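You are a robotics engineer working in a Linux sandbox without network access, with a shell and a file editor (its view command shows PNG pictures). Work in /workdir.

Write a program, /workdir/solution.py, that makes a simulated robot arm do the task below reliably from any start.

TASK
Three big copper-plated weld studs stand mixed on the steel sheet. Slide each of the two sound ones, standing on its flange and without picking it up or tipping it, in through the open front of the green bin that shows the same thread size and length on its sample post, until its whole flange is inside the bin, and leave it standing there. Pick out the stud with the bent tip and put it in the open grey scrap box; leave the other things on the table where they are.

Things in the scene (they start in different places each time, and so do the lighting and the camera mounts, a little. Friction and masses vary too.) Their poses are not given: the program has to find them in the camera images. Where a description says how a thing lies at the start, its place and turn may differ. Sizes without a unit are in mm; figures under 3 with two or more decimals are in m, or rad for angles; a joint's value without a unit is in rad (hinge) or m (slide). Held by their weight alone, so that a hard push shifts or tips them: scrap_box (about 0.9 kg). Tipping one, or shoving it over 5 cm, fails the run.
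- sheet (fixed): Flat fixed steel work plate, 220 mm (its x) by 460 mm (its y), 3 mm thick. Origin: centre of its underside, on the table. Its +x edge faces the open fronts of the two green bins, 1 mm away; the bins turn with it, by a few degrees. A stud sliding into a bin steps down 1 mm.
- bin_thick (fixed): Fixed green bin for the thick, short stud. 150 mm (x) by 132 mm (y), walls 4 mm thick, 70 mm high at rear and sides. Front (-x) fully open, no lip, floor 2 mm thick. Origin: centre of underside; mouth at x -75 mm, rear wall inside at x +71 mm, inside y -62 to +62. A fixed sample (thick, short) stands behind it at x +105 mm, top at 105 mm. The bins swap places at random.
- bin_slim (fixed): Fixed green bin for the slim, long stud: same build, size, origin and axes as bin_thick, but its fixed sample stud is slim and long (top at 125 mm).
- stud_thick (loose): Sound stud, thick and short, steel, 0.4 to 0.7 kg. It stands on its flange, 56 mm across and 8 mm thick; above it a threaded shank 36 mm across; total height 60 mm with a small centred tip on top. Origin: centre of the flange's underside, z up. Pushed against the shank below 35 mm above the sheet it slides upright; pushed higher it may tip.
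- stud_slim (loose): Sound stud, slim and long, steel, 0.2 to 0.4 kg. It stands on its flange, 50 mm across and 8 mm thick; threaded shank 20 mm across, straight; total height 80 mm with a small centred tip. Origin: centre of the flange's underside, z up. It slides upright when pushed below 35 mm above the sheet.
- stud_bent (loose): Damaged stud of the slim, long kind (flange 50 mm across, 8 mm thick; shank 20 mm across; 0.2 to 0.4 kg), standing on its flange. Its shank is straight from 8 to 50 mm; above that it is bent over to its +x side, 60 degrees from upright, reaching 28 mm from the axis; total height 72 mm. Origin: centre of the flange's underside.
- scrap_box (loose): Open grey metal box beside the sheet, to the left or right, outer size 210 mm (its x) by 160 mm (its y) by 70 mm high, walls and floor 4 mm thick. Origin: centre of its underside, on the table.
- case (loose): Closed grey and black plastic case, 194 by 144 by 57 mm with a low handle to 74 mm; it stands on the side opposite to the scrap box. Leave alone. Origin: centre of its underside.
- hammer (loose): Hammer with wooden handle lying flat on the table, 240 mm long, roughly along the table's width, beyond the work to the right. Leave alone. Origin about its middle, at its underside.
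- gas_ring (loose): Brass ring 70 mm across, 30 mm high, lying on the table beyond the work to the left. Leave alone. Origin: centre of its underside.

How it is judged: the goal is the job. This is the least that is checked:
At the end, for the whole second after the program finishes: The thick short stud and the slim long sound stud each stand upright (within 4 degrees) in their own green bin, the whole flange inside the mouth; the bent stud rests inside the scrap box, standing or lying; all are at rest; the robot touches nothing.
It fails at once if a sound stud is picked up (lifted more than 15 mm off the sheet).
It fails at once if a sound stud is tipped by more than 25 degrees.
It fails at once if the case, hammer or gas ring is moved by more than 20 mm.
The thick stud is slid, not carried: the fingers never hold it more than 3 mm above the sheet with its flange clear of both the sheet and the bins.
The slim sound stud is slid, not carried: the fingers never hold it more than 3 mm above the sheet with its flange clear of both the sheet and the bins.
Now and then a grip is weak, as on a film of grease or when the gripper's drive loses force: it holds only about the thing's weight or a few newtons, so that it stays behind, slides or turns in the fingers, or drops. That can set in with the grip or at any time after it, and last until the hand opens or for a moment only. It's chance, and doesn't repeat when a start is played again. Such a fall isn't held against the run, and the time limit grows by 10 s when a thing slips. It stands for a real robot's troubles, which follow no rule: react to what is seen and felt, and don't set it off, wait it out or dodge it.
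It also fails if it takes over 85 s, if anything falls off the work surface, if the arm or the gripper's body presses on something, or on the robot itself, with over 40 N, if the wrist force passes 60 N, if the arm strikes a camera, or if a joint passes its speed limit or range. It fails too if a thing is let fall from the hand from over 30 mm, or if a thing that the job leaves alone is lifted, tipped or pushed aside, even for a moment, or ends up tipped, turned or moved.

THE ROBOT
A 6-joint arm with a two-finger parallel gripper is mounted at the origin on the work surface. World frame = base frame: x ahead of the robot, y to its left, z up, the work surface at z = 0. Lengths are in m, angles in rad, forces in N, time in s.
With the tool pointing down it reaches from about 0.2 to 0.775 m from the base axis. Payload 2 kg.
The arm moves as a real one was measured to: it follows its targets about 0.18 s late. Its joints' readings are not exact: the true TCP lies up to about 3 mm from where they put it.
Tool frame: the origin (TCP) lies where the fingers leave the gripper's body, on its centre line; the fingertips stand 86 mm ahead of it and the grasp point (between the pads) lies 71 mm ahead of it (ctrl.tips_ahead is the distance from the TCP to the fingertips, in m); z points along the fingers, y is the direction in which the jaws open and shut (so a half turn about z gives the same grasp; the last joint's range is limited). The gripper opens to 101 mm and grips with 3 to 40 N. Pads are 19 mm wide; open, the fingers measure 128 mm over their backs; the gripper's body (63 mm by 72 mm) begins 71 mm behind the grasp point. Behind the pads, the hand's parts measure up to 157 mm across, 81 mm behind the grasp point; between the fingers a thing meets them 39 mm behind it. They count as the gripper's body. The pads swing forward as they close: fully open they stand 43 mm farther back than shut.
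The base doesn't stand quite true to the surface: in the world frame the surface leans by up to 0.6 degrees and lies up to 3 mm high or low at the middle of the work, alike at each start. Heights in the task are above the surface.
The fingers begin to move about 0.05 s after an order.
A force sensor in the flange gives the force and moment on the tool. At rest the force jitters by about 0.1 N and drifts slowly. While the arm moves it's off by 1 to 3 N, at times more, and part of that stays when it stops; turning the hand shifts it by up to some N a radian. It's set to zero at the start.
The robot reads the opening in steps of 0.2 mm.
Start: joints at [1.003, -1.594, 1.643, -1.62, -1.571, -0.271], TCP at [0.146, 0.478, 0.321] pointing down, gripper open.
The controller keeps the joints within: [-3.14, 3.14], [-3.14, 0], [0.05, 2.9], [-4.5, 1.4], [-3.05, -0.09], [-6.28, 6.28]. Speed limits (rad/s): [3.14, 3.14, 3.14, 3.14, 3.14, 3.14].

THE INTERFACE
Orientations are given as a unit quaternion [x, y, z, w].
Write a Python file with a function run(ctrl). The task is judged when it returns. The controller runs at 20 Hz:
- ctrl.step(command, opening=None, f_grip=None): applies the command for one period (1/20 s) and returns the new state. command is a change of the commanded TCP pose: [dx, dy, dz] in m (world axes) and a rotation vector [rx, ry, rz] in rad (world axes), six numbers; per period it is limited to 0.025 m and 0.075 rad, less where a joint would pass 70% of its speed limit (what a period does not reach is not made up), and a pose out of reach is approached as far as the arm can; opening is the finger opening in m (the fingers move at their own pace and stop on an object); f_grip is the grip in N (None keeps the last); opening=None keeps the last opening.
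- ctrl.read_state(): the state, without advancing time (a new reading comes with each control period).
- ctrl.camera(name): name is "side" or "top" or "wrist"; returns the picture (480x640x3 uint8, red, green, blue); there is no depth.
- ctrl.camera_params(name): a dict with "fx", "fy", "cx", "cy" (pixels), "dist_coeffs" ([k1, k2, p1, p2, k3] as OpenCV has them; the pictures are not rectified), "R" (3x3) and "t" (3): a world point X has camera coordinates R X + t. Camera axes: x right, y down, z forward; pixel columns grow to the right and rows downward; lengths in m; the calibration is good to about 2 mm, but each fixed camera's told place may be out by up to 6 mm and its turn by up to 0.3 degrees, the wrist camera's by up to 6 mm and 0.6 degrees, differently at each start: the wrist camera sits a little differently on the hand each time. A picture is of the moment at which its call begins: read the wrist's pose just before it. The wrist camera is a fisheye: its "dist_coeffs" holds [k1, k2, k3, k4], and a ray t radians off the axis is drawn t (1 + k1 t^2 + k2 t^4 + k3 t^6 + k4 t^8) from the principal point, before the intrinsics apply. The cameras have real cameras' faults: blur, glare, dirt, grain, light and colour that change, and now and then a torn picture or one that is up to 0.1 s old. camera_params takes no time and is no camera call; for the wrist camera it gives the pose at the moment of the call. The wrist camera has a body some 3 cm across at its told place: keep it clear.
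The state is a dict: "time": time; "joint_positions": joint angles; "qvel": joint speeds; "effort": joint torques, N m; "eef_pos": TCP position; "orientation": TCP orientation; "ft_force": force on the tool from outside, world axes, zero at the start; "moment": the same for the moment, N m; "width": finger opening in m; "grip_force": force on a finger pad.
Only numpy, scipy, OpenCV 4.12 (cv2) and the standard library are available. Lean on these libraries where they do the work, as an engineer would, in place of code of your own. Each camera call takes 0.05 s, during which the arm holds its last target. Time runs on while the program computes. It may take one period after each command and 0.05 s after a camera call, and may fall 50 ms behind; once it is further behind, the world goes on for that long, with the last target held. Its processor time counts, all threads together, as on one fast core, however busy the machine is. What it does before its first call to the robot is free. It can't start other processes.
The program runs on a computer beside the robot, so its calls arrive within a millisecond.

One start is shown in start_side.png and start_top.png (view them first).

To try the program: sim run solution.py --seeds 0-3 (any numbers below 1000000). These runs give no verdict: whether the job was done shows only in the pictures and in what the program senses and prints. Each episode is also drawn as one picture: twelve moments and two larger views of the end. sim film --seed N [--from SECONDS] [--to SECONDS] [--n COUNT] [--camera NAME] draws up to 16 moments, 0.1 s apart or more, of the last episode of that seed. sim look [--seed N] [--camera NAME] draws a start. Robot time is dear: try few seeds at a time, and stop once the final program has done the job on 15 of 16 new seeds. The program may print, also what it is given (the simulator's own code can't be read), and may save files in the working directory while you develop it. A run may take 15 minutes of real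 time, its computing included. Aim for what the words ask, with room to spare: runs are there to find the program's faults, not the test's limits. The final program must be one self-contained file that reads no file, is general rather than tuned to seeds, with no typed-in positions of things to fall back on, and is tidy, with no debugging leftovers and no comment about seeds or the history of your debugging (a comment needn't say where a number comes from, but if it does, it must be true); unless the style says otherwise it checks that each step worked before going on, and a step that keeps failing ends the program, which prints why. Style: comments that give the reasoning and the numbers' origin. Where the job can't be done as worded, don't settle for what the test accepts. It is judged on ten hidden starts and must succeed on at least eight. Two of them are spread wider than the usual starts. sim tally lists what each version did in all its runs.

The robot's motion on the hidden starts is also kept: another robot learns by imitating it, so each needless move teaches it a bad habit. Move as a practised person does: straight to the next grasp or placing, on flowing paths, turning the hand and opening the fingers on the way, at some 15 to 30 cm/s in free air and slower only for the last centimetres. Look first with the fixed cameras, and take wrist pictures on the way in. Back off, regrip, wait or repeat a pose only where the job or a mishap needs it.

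View /workdir/start_side.png

View /workdir/start_top.png

```bash
cd /workdir; ls -la; sim --help; sim run --help; sim look --help; sim film --help; nproc; python3 -c "import cv2,scipy,numpy;print(cv2.__version__,scipy.__version__,numpy.__version__)"
```

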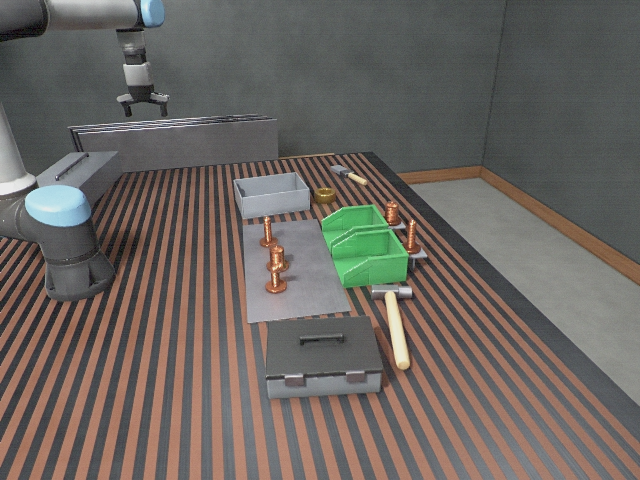

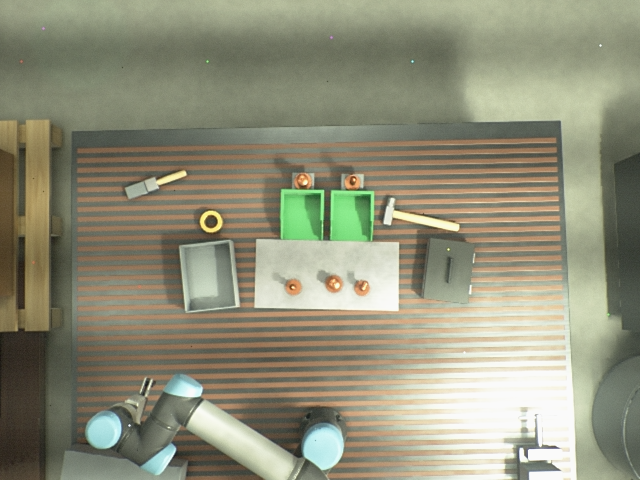

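```text
total 940
drwxr-xr-x  3 agent agent   4096 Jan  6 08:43 .
drwxr-xr-x 23 root  root    4096 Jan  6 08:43 ..
drwxr-xr-x  2 agent agent   4096 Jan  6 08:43 pics
-rw-r--r--  1 agent agent 525812 Jan  1  1970 start_side.png
-rw-r--r--  1 agent agent 418078 Jan  1  1970 start_top.png
usage: sim [-h] {run,look,film,tally} ...

positional arguments:
  {run,look,film,tally}

options:
  -h, --help            show this help message and exit
usage: sim run [-h] [--seeds SEEDS] [--film] program

positional arguments:
  program

options:
  -h, --help     show this help message and exit
  --seeds SEEDS
  --film
usage: sim look [-h] [--seed SEED] [--camera CAMERA]

options:
  -h, --help       show this help message and exit
  --seed SEED
  --camera CAMERA
usage: sim film [-h] [--seed SEED] [--from START] [--to STOP] [--n N]
                [--camera CAMERA]

options:
  -h, --help       show this help message and exit
  --seed SEED
  --from START
  --to STOP
  --n N
  --camera CAMERA
4
4.12.0 1.16.1 2.3.5
```

```bash
cd /workdir; mkdir -p d; cat > grab.py <<'E'
import numpy as np, cv2, pickle, time, os
def run(ctrl):
    s=ctrl.read_state(); print(s); print(ctrl.tips_ahead, [a for a in dir(ctrl) if a[0]!='_'])
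    out={'s':s}
    for n in ('top','side','wrist'):
        p=ctrl.camera_params(n); print(n,p)
        out[n]=([ctrl.camera(n) for i in range(3)],p)
    k=len([f for f in os.listdir('d') if f.startswith('g')])
    pickle.dump(out,open('d/g%d_%d.pkl'%(k,os.getpid()),'wb'))
E
time sim run grab.py --seeds 0-1; ls d pics
```

```text
seed 0: ran (1.75 s)
  peaks (forces smoothed over 0.04 s; joint_speed as a share of its limit): {'wrist_N': 0.03, 'joint_speed': 0.0}
  printed:
    {'time': 0.0, 'joint_positions': array([ 1.002696, -1.5939  ,  1.643412, -1.6203  , -1.5708  , -0.27132 ]), 'qvel': array([ 0.0007976 , -0.00026035, -0.00065593, -0.00039334, -0.00039531,
            0.00030891]), 'effort': array([ 1.21061957e-02, -2.14949919e+01, -2.25136738e+01, -2.41285068e+00,
           -9.05515800e-03,  4.87424427e-03]), 'eef_pos': array([0.14621842, 0.478132  , 0.32118797]), 'orientation': array([ 8.03878974e-01,  5.94792901e-01, -3.23135094e-06,  3.20395979e-06]), 'ft_force': array([0., 0., 0.]), 'moment': array([-2.90738064e-05, -4.09077744e-04,  2.47455382e-04]), 'grip_force': 0.0, 'width': 0.100716}
    0.0862 ['MotionError', 'camera', 'camera_params', 'read_state', 'step', 'tips_ahead']
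    top {'fx': 614.5333333333333, 'fy': 614.5333333333333, 'cx': 326.0333333333333, 'cy': 254.4333333333333, 'dist_coeffs': array([-0.0057,  0.    ,  0.    ,  0.    ,  0.    ]), 'R': array([[ 0.01110691, -0.99992948, -0.00420273],
           [-0.99705554, -0.01075587, -0.07592467],
           [ 0.07587411,  0.00503364, -0.9971047 ]]), 't': array([-0.0343473 ,  0.56672379,  1.92817622])}
    side {'fx': 463.7066666666666, 'fy': 463.8733333333333, 'cx': 321.42, 'cy': 239.59333333333333, 'dist_coeffs': array([ 8.700e-03, -5.664e-02, -3.500e-04,  8.000e-05,  3.764e-02]), 'R': array([[ 0.97598042, -0.2174132 , -0.01391832],
           [-0.1180126 , -0.47390123, -0.87263431],
           [ 0.18312631,  0.85331654, -0.48817582]]), 't': array([-0.56125417,  0.08605328,  1.11952273])}
    wrist {'fx': 423.4, 'fy': 424.4666666666667, 'cx': 319.5, 'cy': 239.5, 'dist_coeffs': array([ 0.36997,  1.08953, -2.08584,  0.91086]), 'R': array([[ 9.56426722e-01, -2.91972418e-01, -1.78899558e-04],
           [-2.71922961e-01, -8.90972648e-01,  3.63628442e-01],
           [-1.06328870e-01, -3.47735312e-01, -9.31544054e-01]]), 't': array([0.00081516, 0.39389859, 0.59170813])}
seed 1: ran (1.75 s)
  peaks (forces smoothed over 0.04 s; joint_speed as a share of its limit): {'wrist_N': 0.03, 'joint_speed': 0.0}
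  printed:
    {'time': 0.0, 'joint_positions': array([ 1.002696, -1.5939  ,  1.6434  , -1.6203  , -1.5708  , -0.271296]), 'qvel': array([ 2.20808420e-04,  1.46251516e-04, -5.32914993e-04, -8.09106557e-05,
            1.20971815e-03,  1.03668483e-03]), 'effort': array([ 1.47276670e-02, -2.15108439e+01, -2.25076907e+01, -2.41105542e+00,
            4.30327638e-03,  1.12961320e-02]), 'eef_pos': array([0.14622014, 0.4781347 , 0.32119387]), 'orientation': array([8.03886111e-01, 5.94783255e-01, 2.37192952e-06, 1.05838001e-06]), 'ft_force': array([0., 0., 0.]), 'moment': array([0.00474144, 0.00316078, 0.00178663]), 'grip_force': 0.0, 'width': 0.100716}
    0.0862 ['MotionError', 'camera', 'camera_params', 'read_state', 'step', 'tips_ahead']
    top {'fx': 614.5333333333333, 'fy': 614.5333333333333, 'cx': 326.0333333333333, 'cy': 254.4333333333333, 'dist_coeffs': array([-0.0057,  0.    ,  0.    ,  0.    ,  0.    ]), 'R': array([[ 0.01430804, -0.99985517,  0.00921506],
           [-0.99680903, -0.01498705, -0.07840369],
           [ 0.07853044, -0.00806385, -0.9968791 ]]), 't': array([-0.04113209,  0.56958731,  1.90837413])}
    side {'fx': 463.7066666666666, 'fy': 463.8733333333333, 'cx': 321.42, 'cy': 239.59333333333333, 'dist_coeffs': array([ 8.700e-03, -5.664e-02, -3.500e-04,  8.000e-05,  3.764e-02]), 'R': array([[ 0.98305886, -0.18313007, -0.00765883],
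           [-0.09407706, -0.46827117, -0.87856225],
           [ 0.15730476,  0.86439892, -0.47756646]]), 't': array([-0.54875468,  0.08375429,  1.1312183 ])}
    wrist {'fx': 423.4, 'fy': 424.4666666666667, 'cx': 319.5, 'cy': 239.5, 'dist_coeffs': array([ 0.36997,  1.08953, -2.08584,  0.91086]), 'R': array([[ 9.56426722e-01, -2.91972418e-01, -1.78899558e-04],
           [-2.71922961e-01, -8.90972648e-01,  3.63628442e-01],
           [-1.06328870e-01, -3.47735312e-01, -9.31544054e-01]]), 't': array([0.00081774, 0.39390039, 0.59170222])}
2 run
d:
g0_868.pkl
g1_869.pkl

pics:

real	0m11.058s
user	0m0.035s
sys	0m0.017s
```

```bash
cd /workdir; for s in 1 2 3 4 5 6; do sim look --seed $s --camera top; sim look --seed $s --camera side; done; sim look --seed 0 --camera wrist; ls pics; cat > v.py <<'E'
import pickle,glob,cv2,numpy as np
from scipy.spatial.transform import Rotation as Ro
for f in sorted(glob.glob('d/g*')):
    d=pickle.load(open(f,'rb')); s=d['s']; p=d['wrist'][1]
    Rt=Ro.from_quat(s['orientation']).as_matrix(); C=-p['R'].T@p['t']
    print(Rt.round(3)); print(Rt.T@(C-s['eef_pos']), (Rt.T@p['R'].T).round(3))
    for n in('top','side'): p=d[n][1]; print(n,-p['R'].T@p['t'])
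cv2.imwrite('w.png',d['wrist'][0][0][...,::-1])
E
python3 v.py
```

```text
picture: /workdir/pics/look_1.png
picture: /workdir/pics/look_2.png
picture: /workdir/pics/look_3.png
picture: /workdir/pics/look_4.png
picture: /workdir/pics/look_5.png
picture: /workdir/pics/look_6.png
picture: /workdir/pics/look_7.png
picture: /workdir/pics/look_8.png
picture: /workdir/pics/look_9.png
picture: /workdir/pics/look_10.png
picture: /workdir/pics/look_11.png
picture: /workdir/pics/look_12.png
picture: /workdir/pics/look_13.png
look_1.png
look_10.png
look_11.png
look_12.png
look_13.png
look_2.png
look_3.png
look_4.png
look_5.png
look_6.png
look_7.png
look_8.png
look_9.png
[[ 0.292  0.956 -0.   ]
 [ 0.956 -0.292 -0.   ]
 [-0.     0.    -1.   ]]
[ 0.08210455 -0.0010283  -0.08678237] [[ 0.    -0.932 -0.364]
 [ 1.     0.001  0.   ]
 [ 0.    -0.364  0.932]]
top [ 0.41913793 -0.03795502  1.96547753]
side [ 0.35291438 -1.03655057  0.61380526]
[[ 0.292  0.956  0.   ]
 [ 0.956 -0.292  0.   ]
 [ 0.     0.    -1.   ]]
[ 0.08210197 -0.00103342 -0.08676938] [[ 0.001 -0.932 -0.364]
 [ 1.     0.001  0.   ]
 [ 0.    -0.364  0.932]]
top [ 0.41849283 -0.01720085  1.94745507]
side [ 0.36939149 -1.03909763  0.60961246]
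```

```bash
cd /workdir; python3 -c "
import cv2,numpy as np
t=[cv2.imread('pics/look_%d.png'%i) for i in range(1,13,2)]
s=[cv2.imread('pics/look_%d.png'%i) for i in range(2,13,2)]
print(t[0].shape)
f=lambda L:np.vstack([np.hstack(L[:3]),np.hstack(L[3:])])
cv2.imwrite('a.png',f([cv2.resize(x[130:370,160:480],None,fx=2,fy=2,interpolation=cv2.INTER_CUBIC) for x in t]))
cv2.imwrite('b.png',f([cv2.resize(x[150:390,160:480],None,fx=2,fy=2,interpolation=cv2.INTER_CUBIC) for x in s]))
"
```

View /workdir/a.png

View /workdir/b.png

View /workdir/w.png

```text
(480, 640, 3)
```

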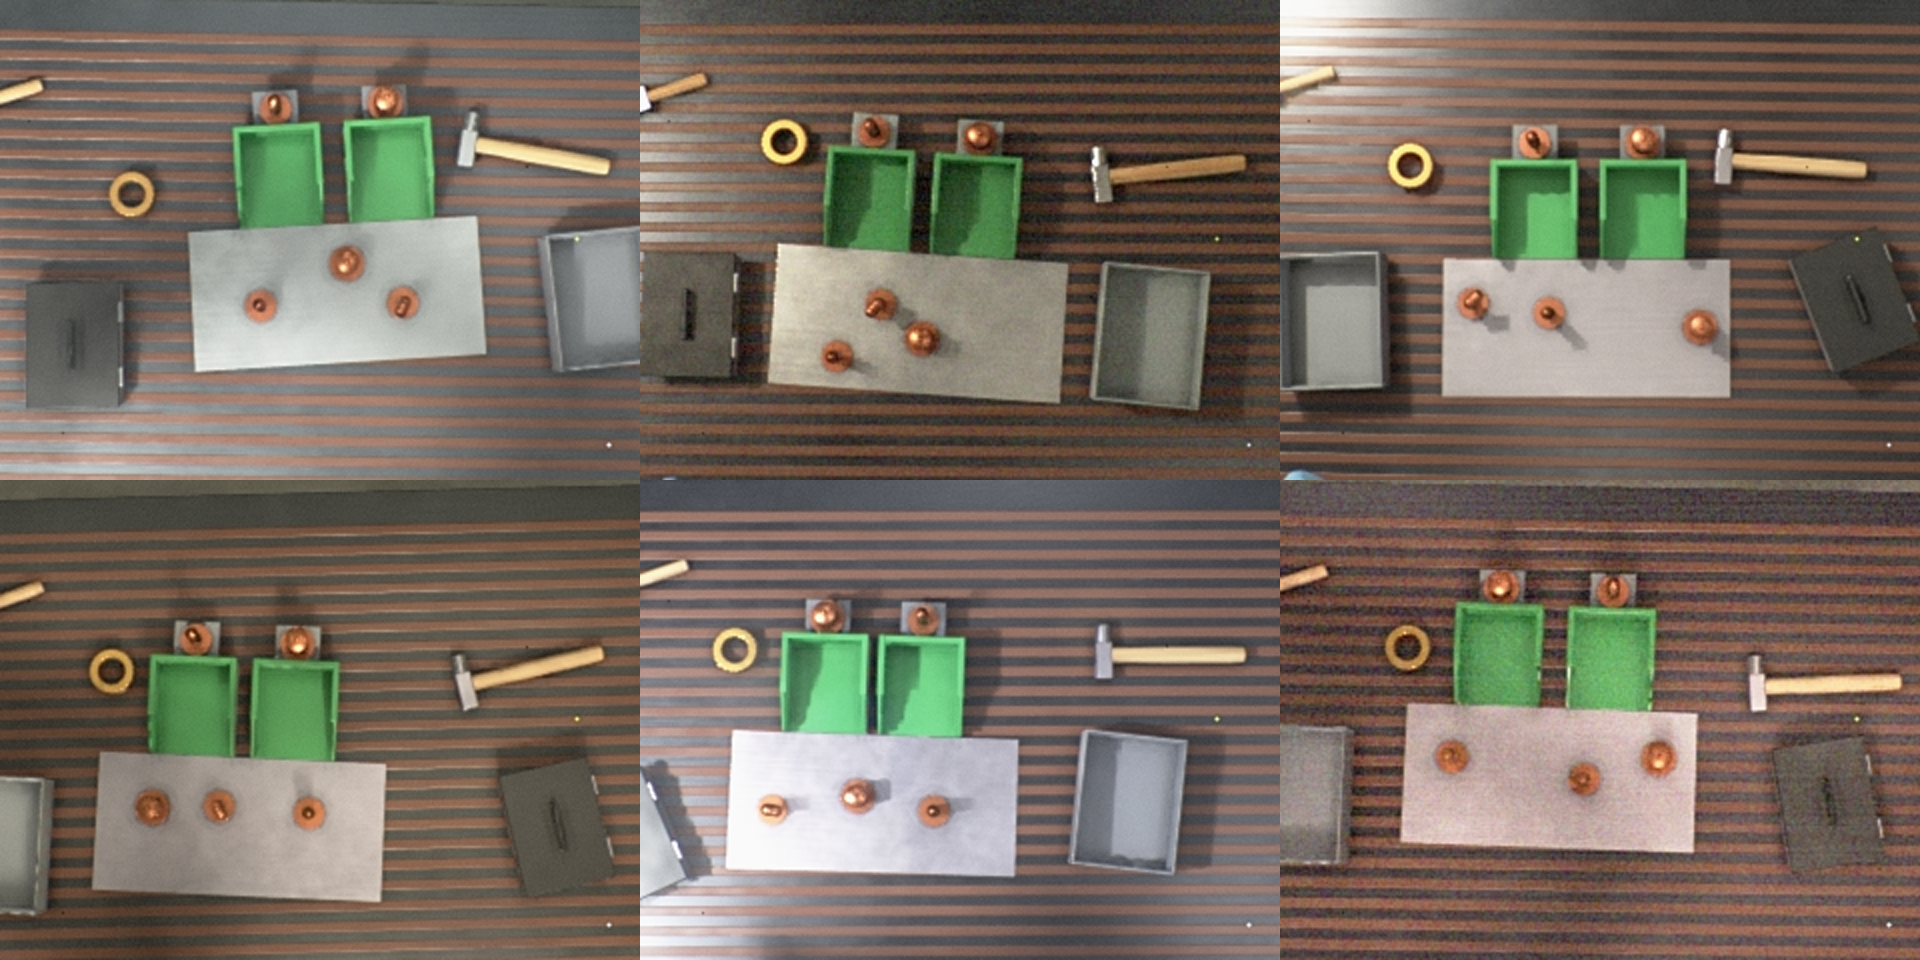

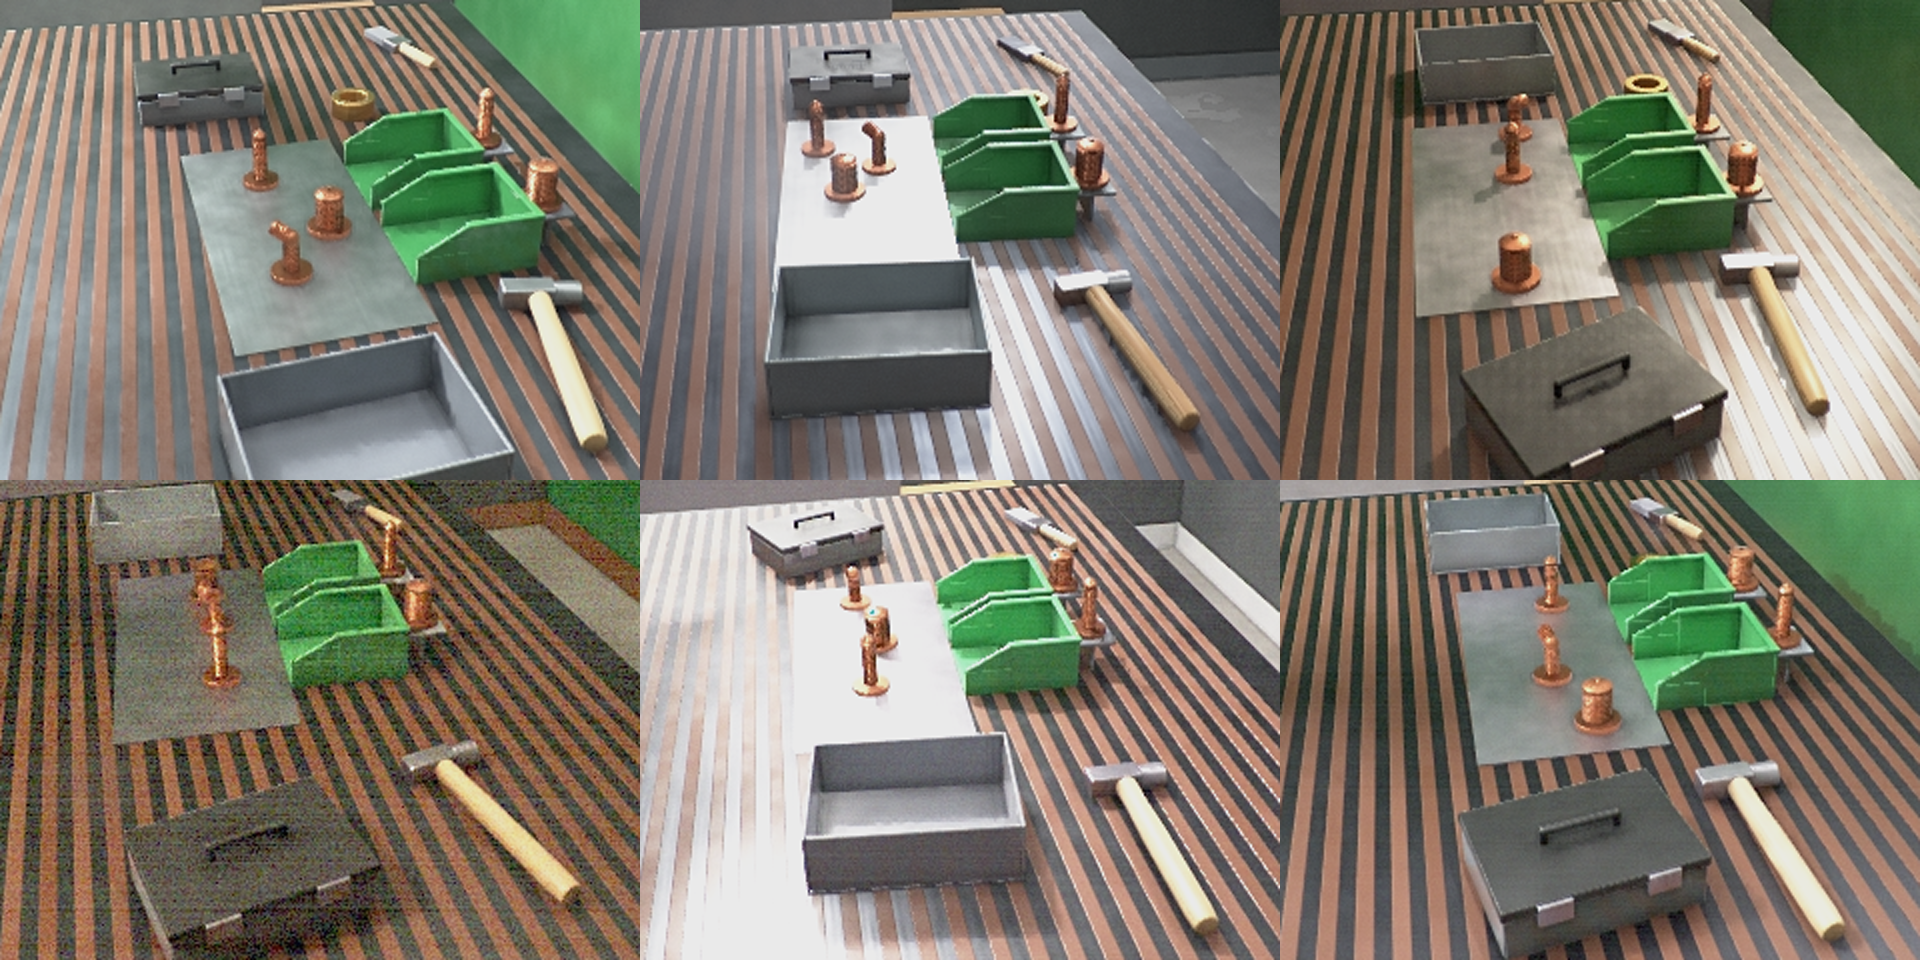

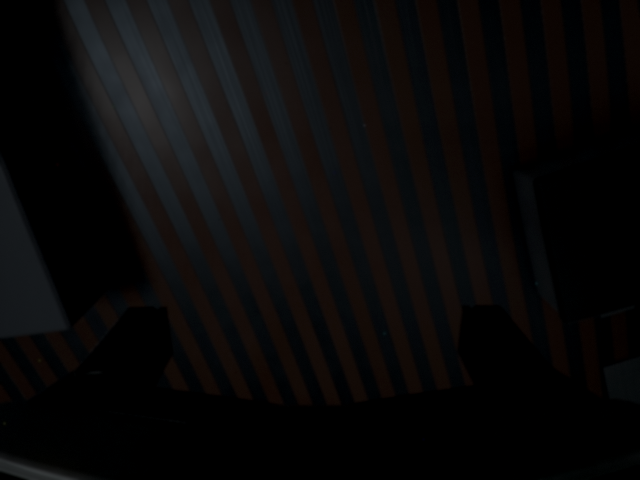

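```bash
cd /workdir; python3 -c "
import cv2,numpy as np,pickle,glob
L=[]
for f in sorted(glob.glob('d/g*')):
    d=pickle.load(open(f,'rb'))
    L.append(np.hstack([x[...,::-1] for x in d['wrist'][0]]))
    for n in ('top','side','wrist'): print(n,[x.mean((0,1)).round(1) for x in d[n][0]])
cv2.imwrite('a.png',np.vstack(L))
"
```

View /workdir/a.png

View /workdir/pics/look_13.png

```text
top [array([115.9, 106.4,  96.5]), array([115.9, 106.4,  96.5]), array([115.9, 106.4,  96.5])]
side [array([102.5,  99.2,  96.3]), array([102.5,  99.2,  96.3]), array([102.5,  99.2,  96.3])]
wrist [array([140. , 126.8, 122.3]), array([131.6, 119.1, 114.7]), array([121.3, 109.6, 105.6])]
top [array([115.7, 117.6, 103.1]), array([115.7, 117.6, 103.1]), array([115.7, 117.6, 103.1])]
side [array([121.3, 137.6, 119.2]), array([122.5, 139.2, 120.5]), array([122.1, 138.5, 119.9])]
wrist [array([9.9, 8.9, 9. ]), array([10.2,  9.2,  9.3]), array([9.9, 9. , 9.1])]
```

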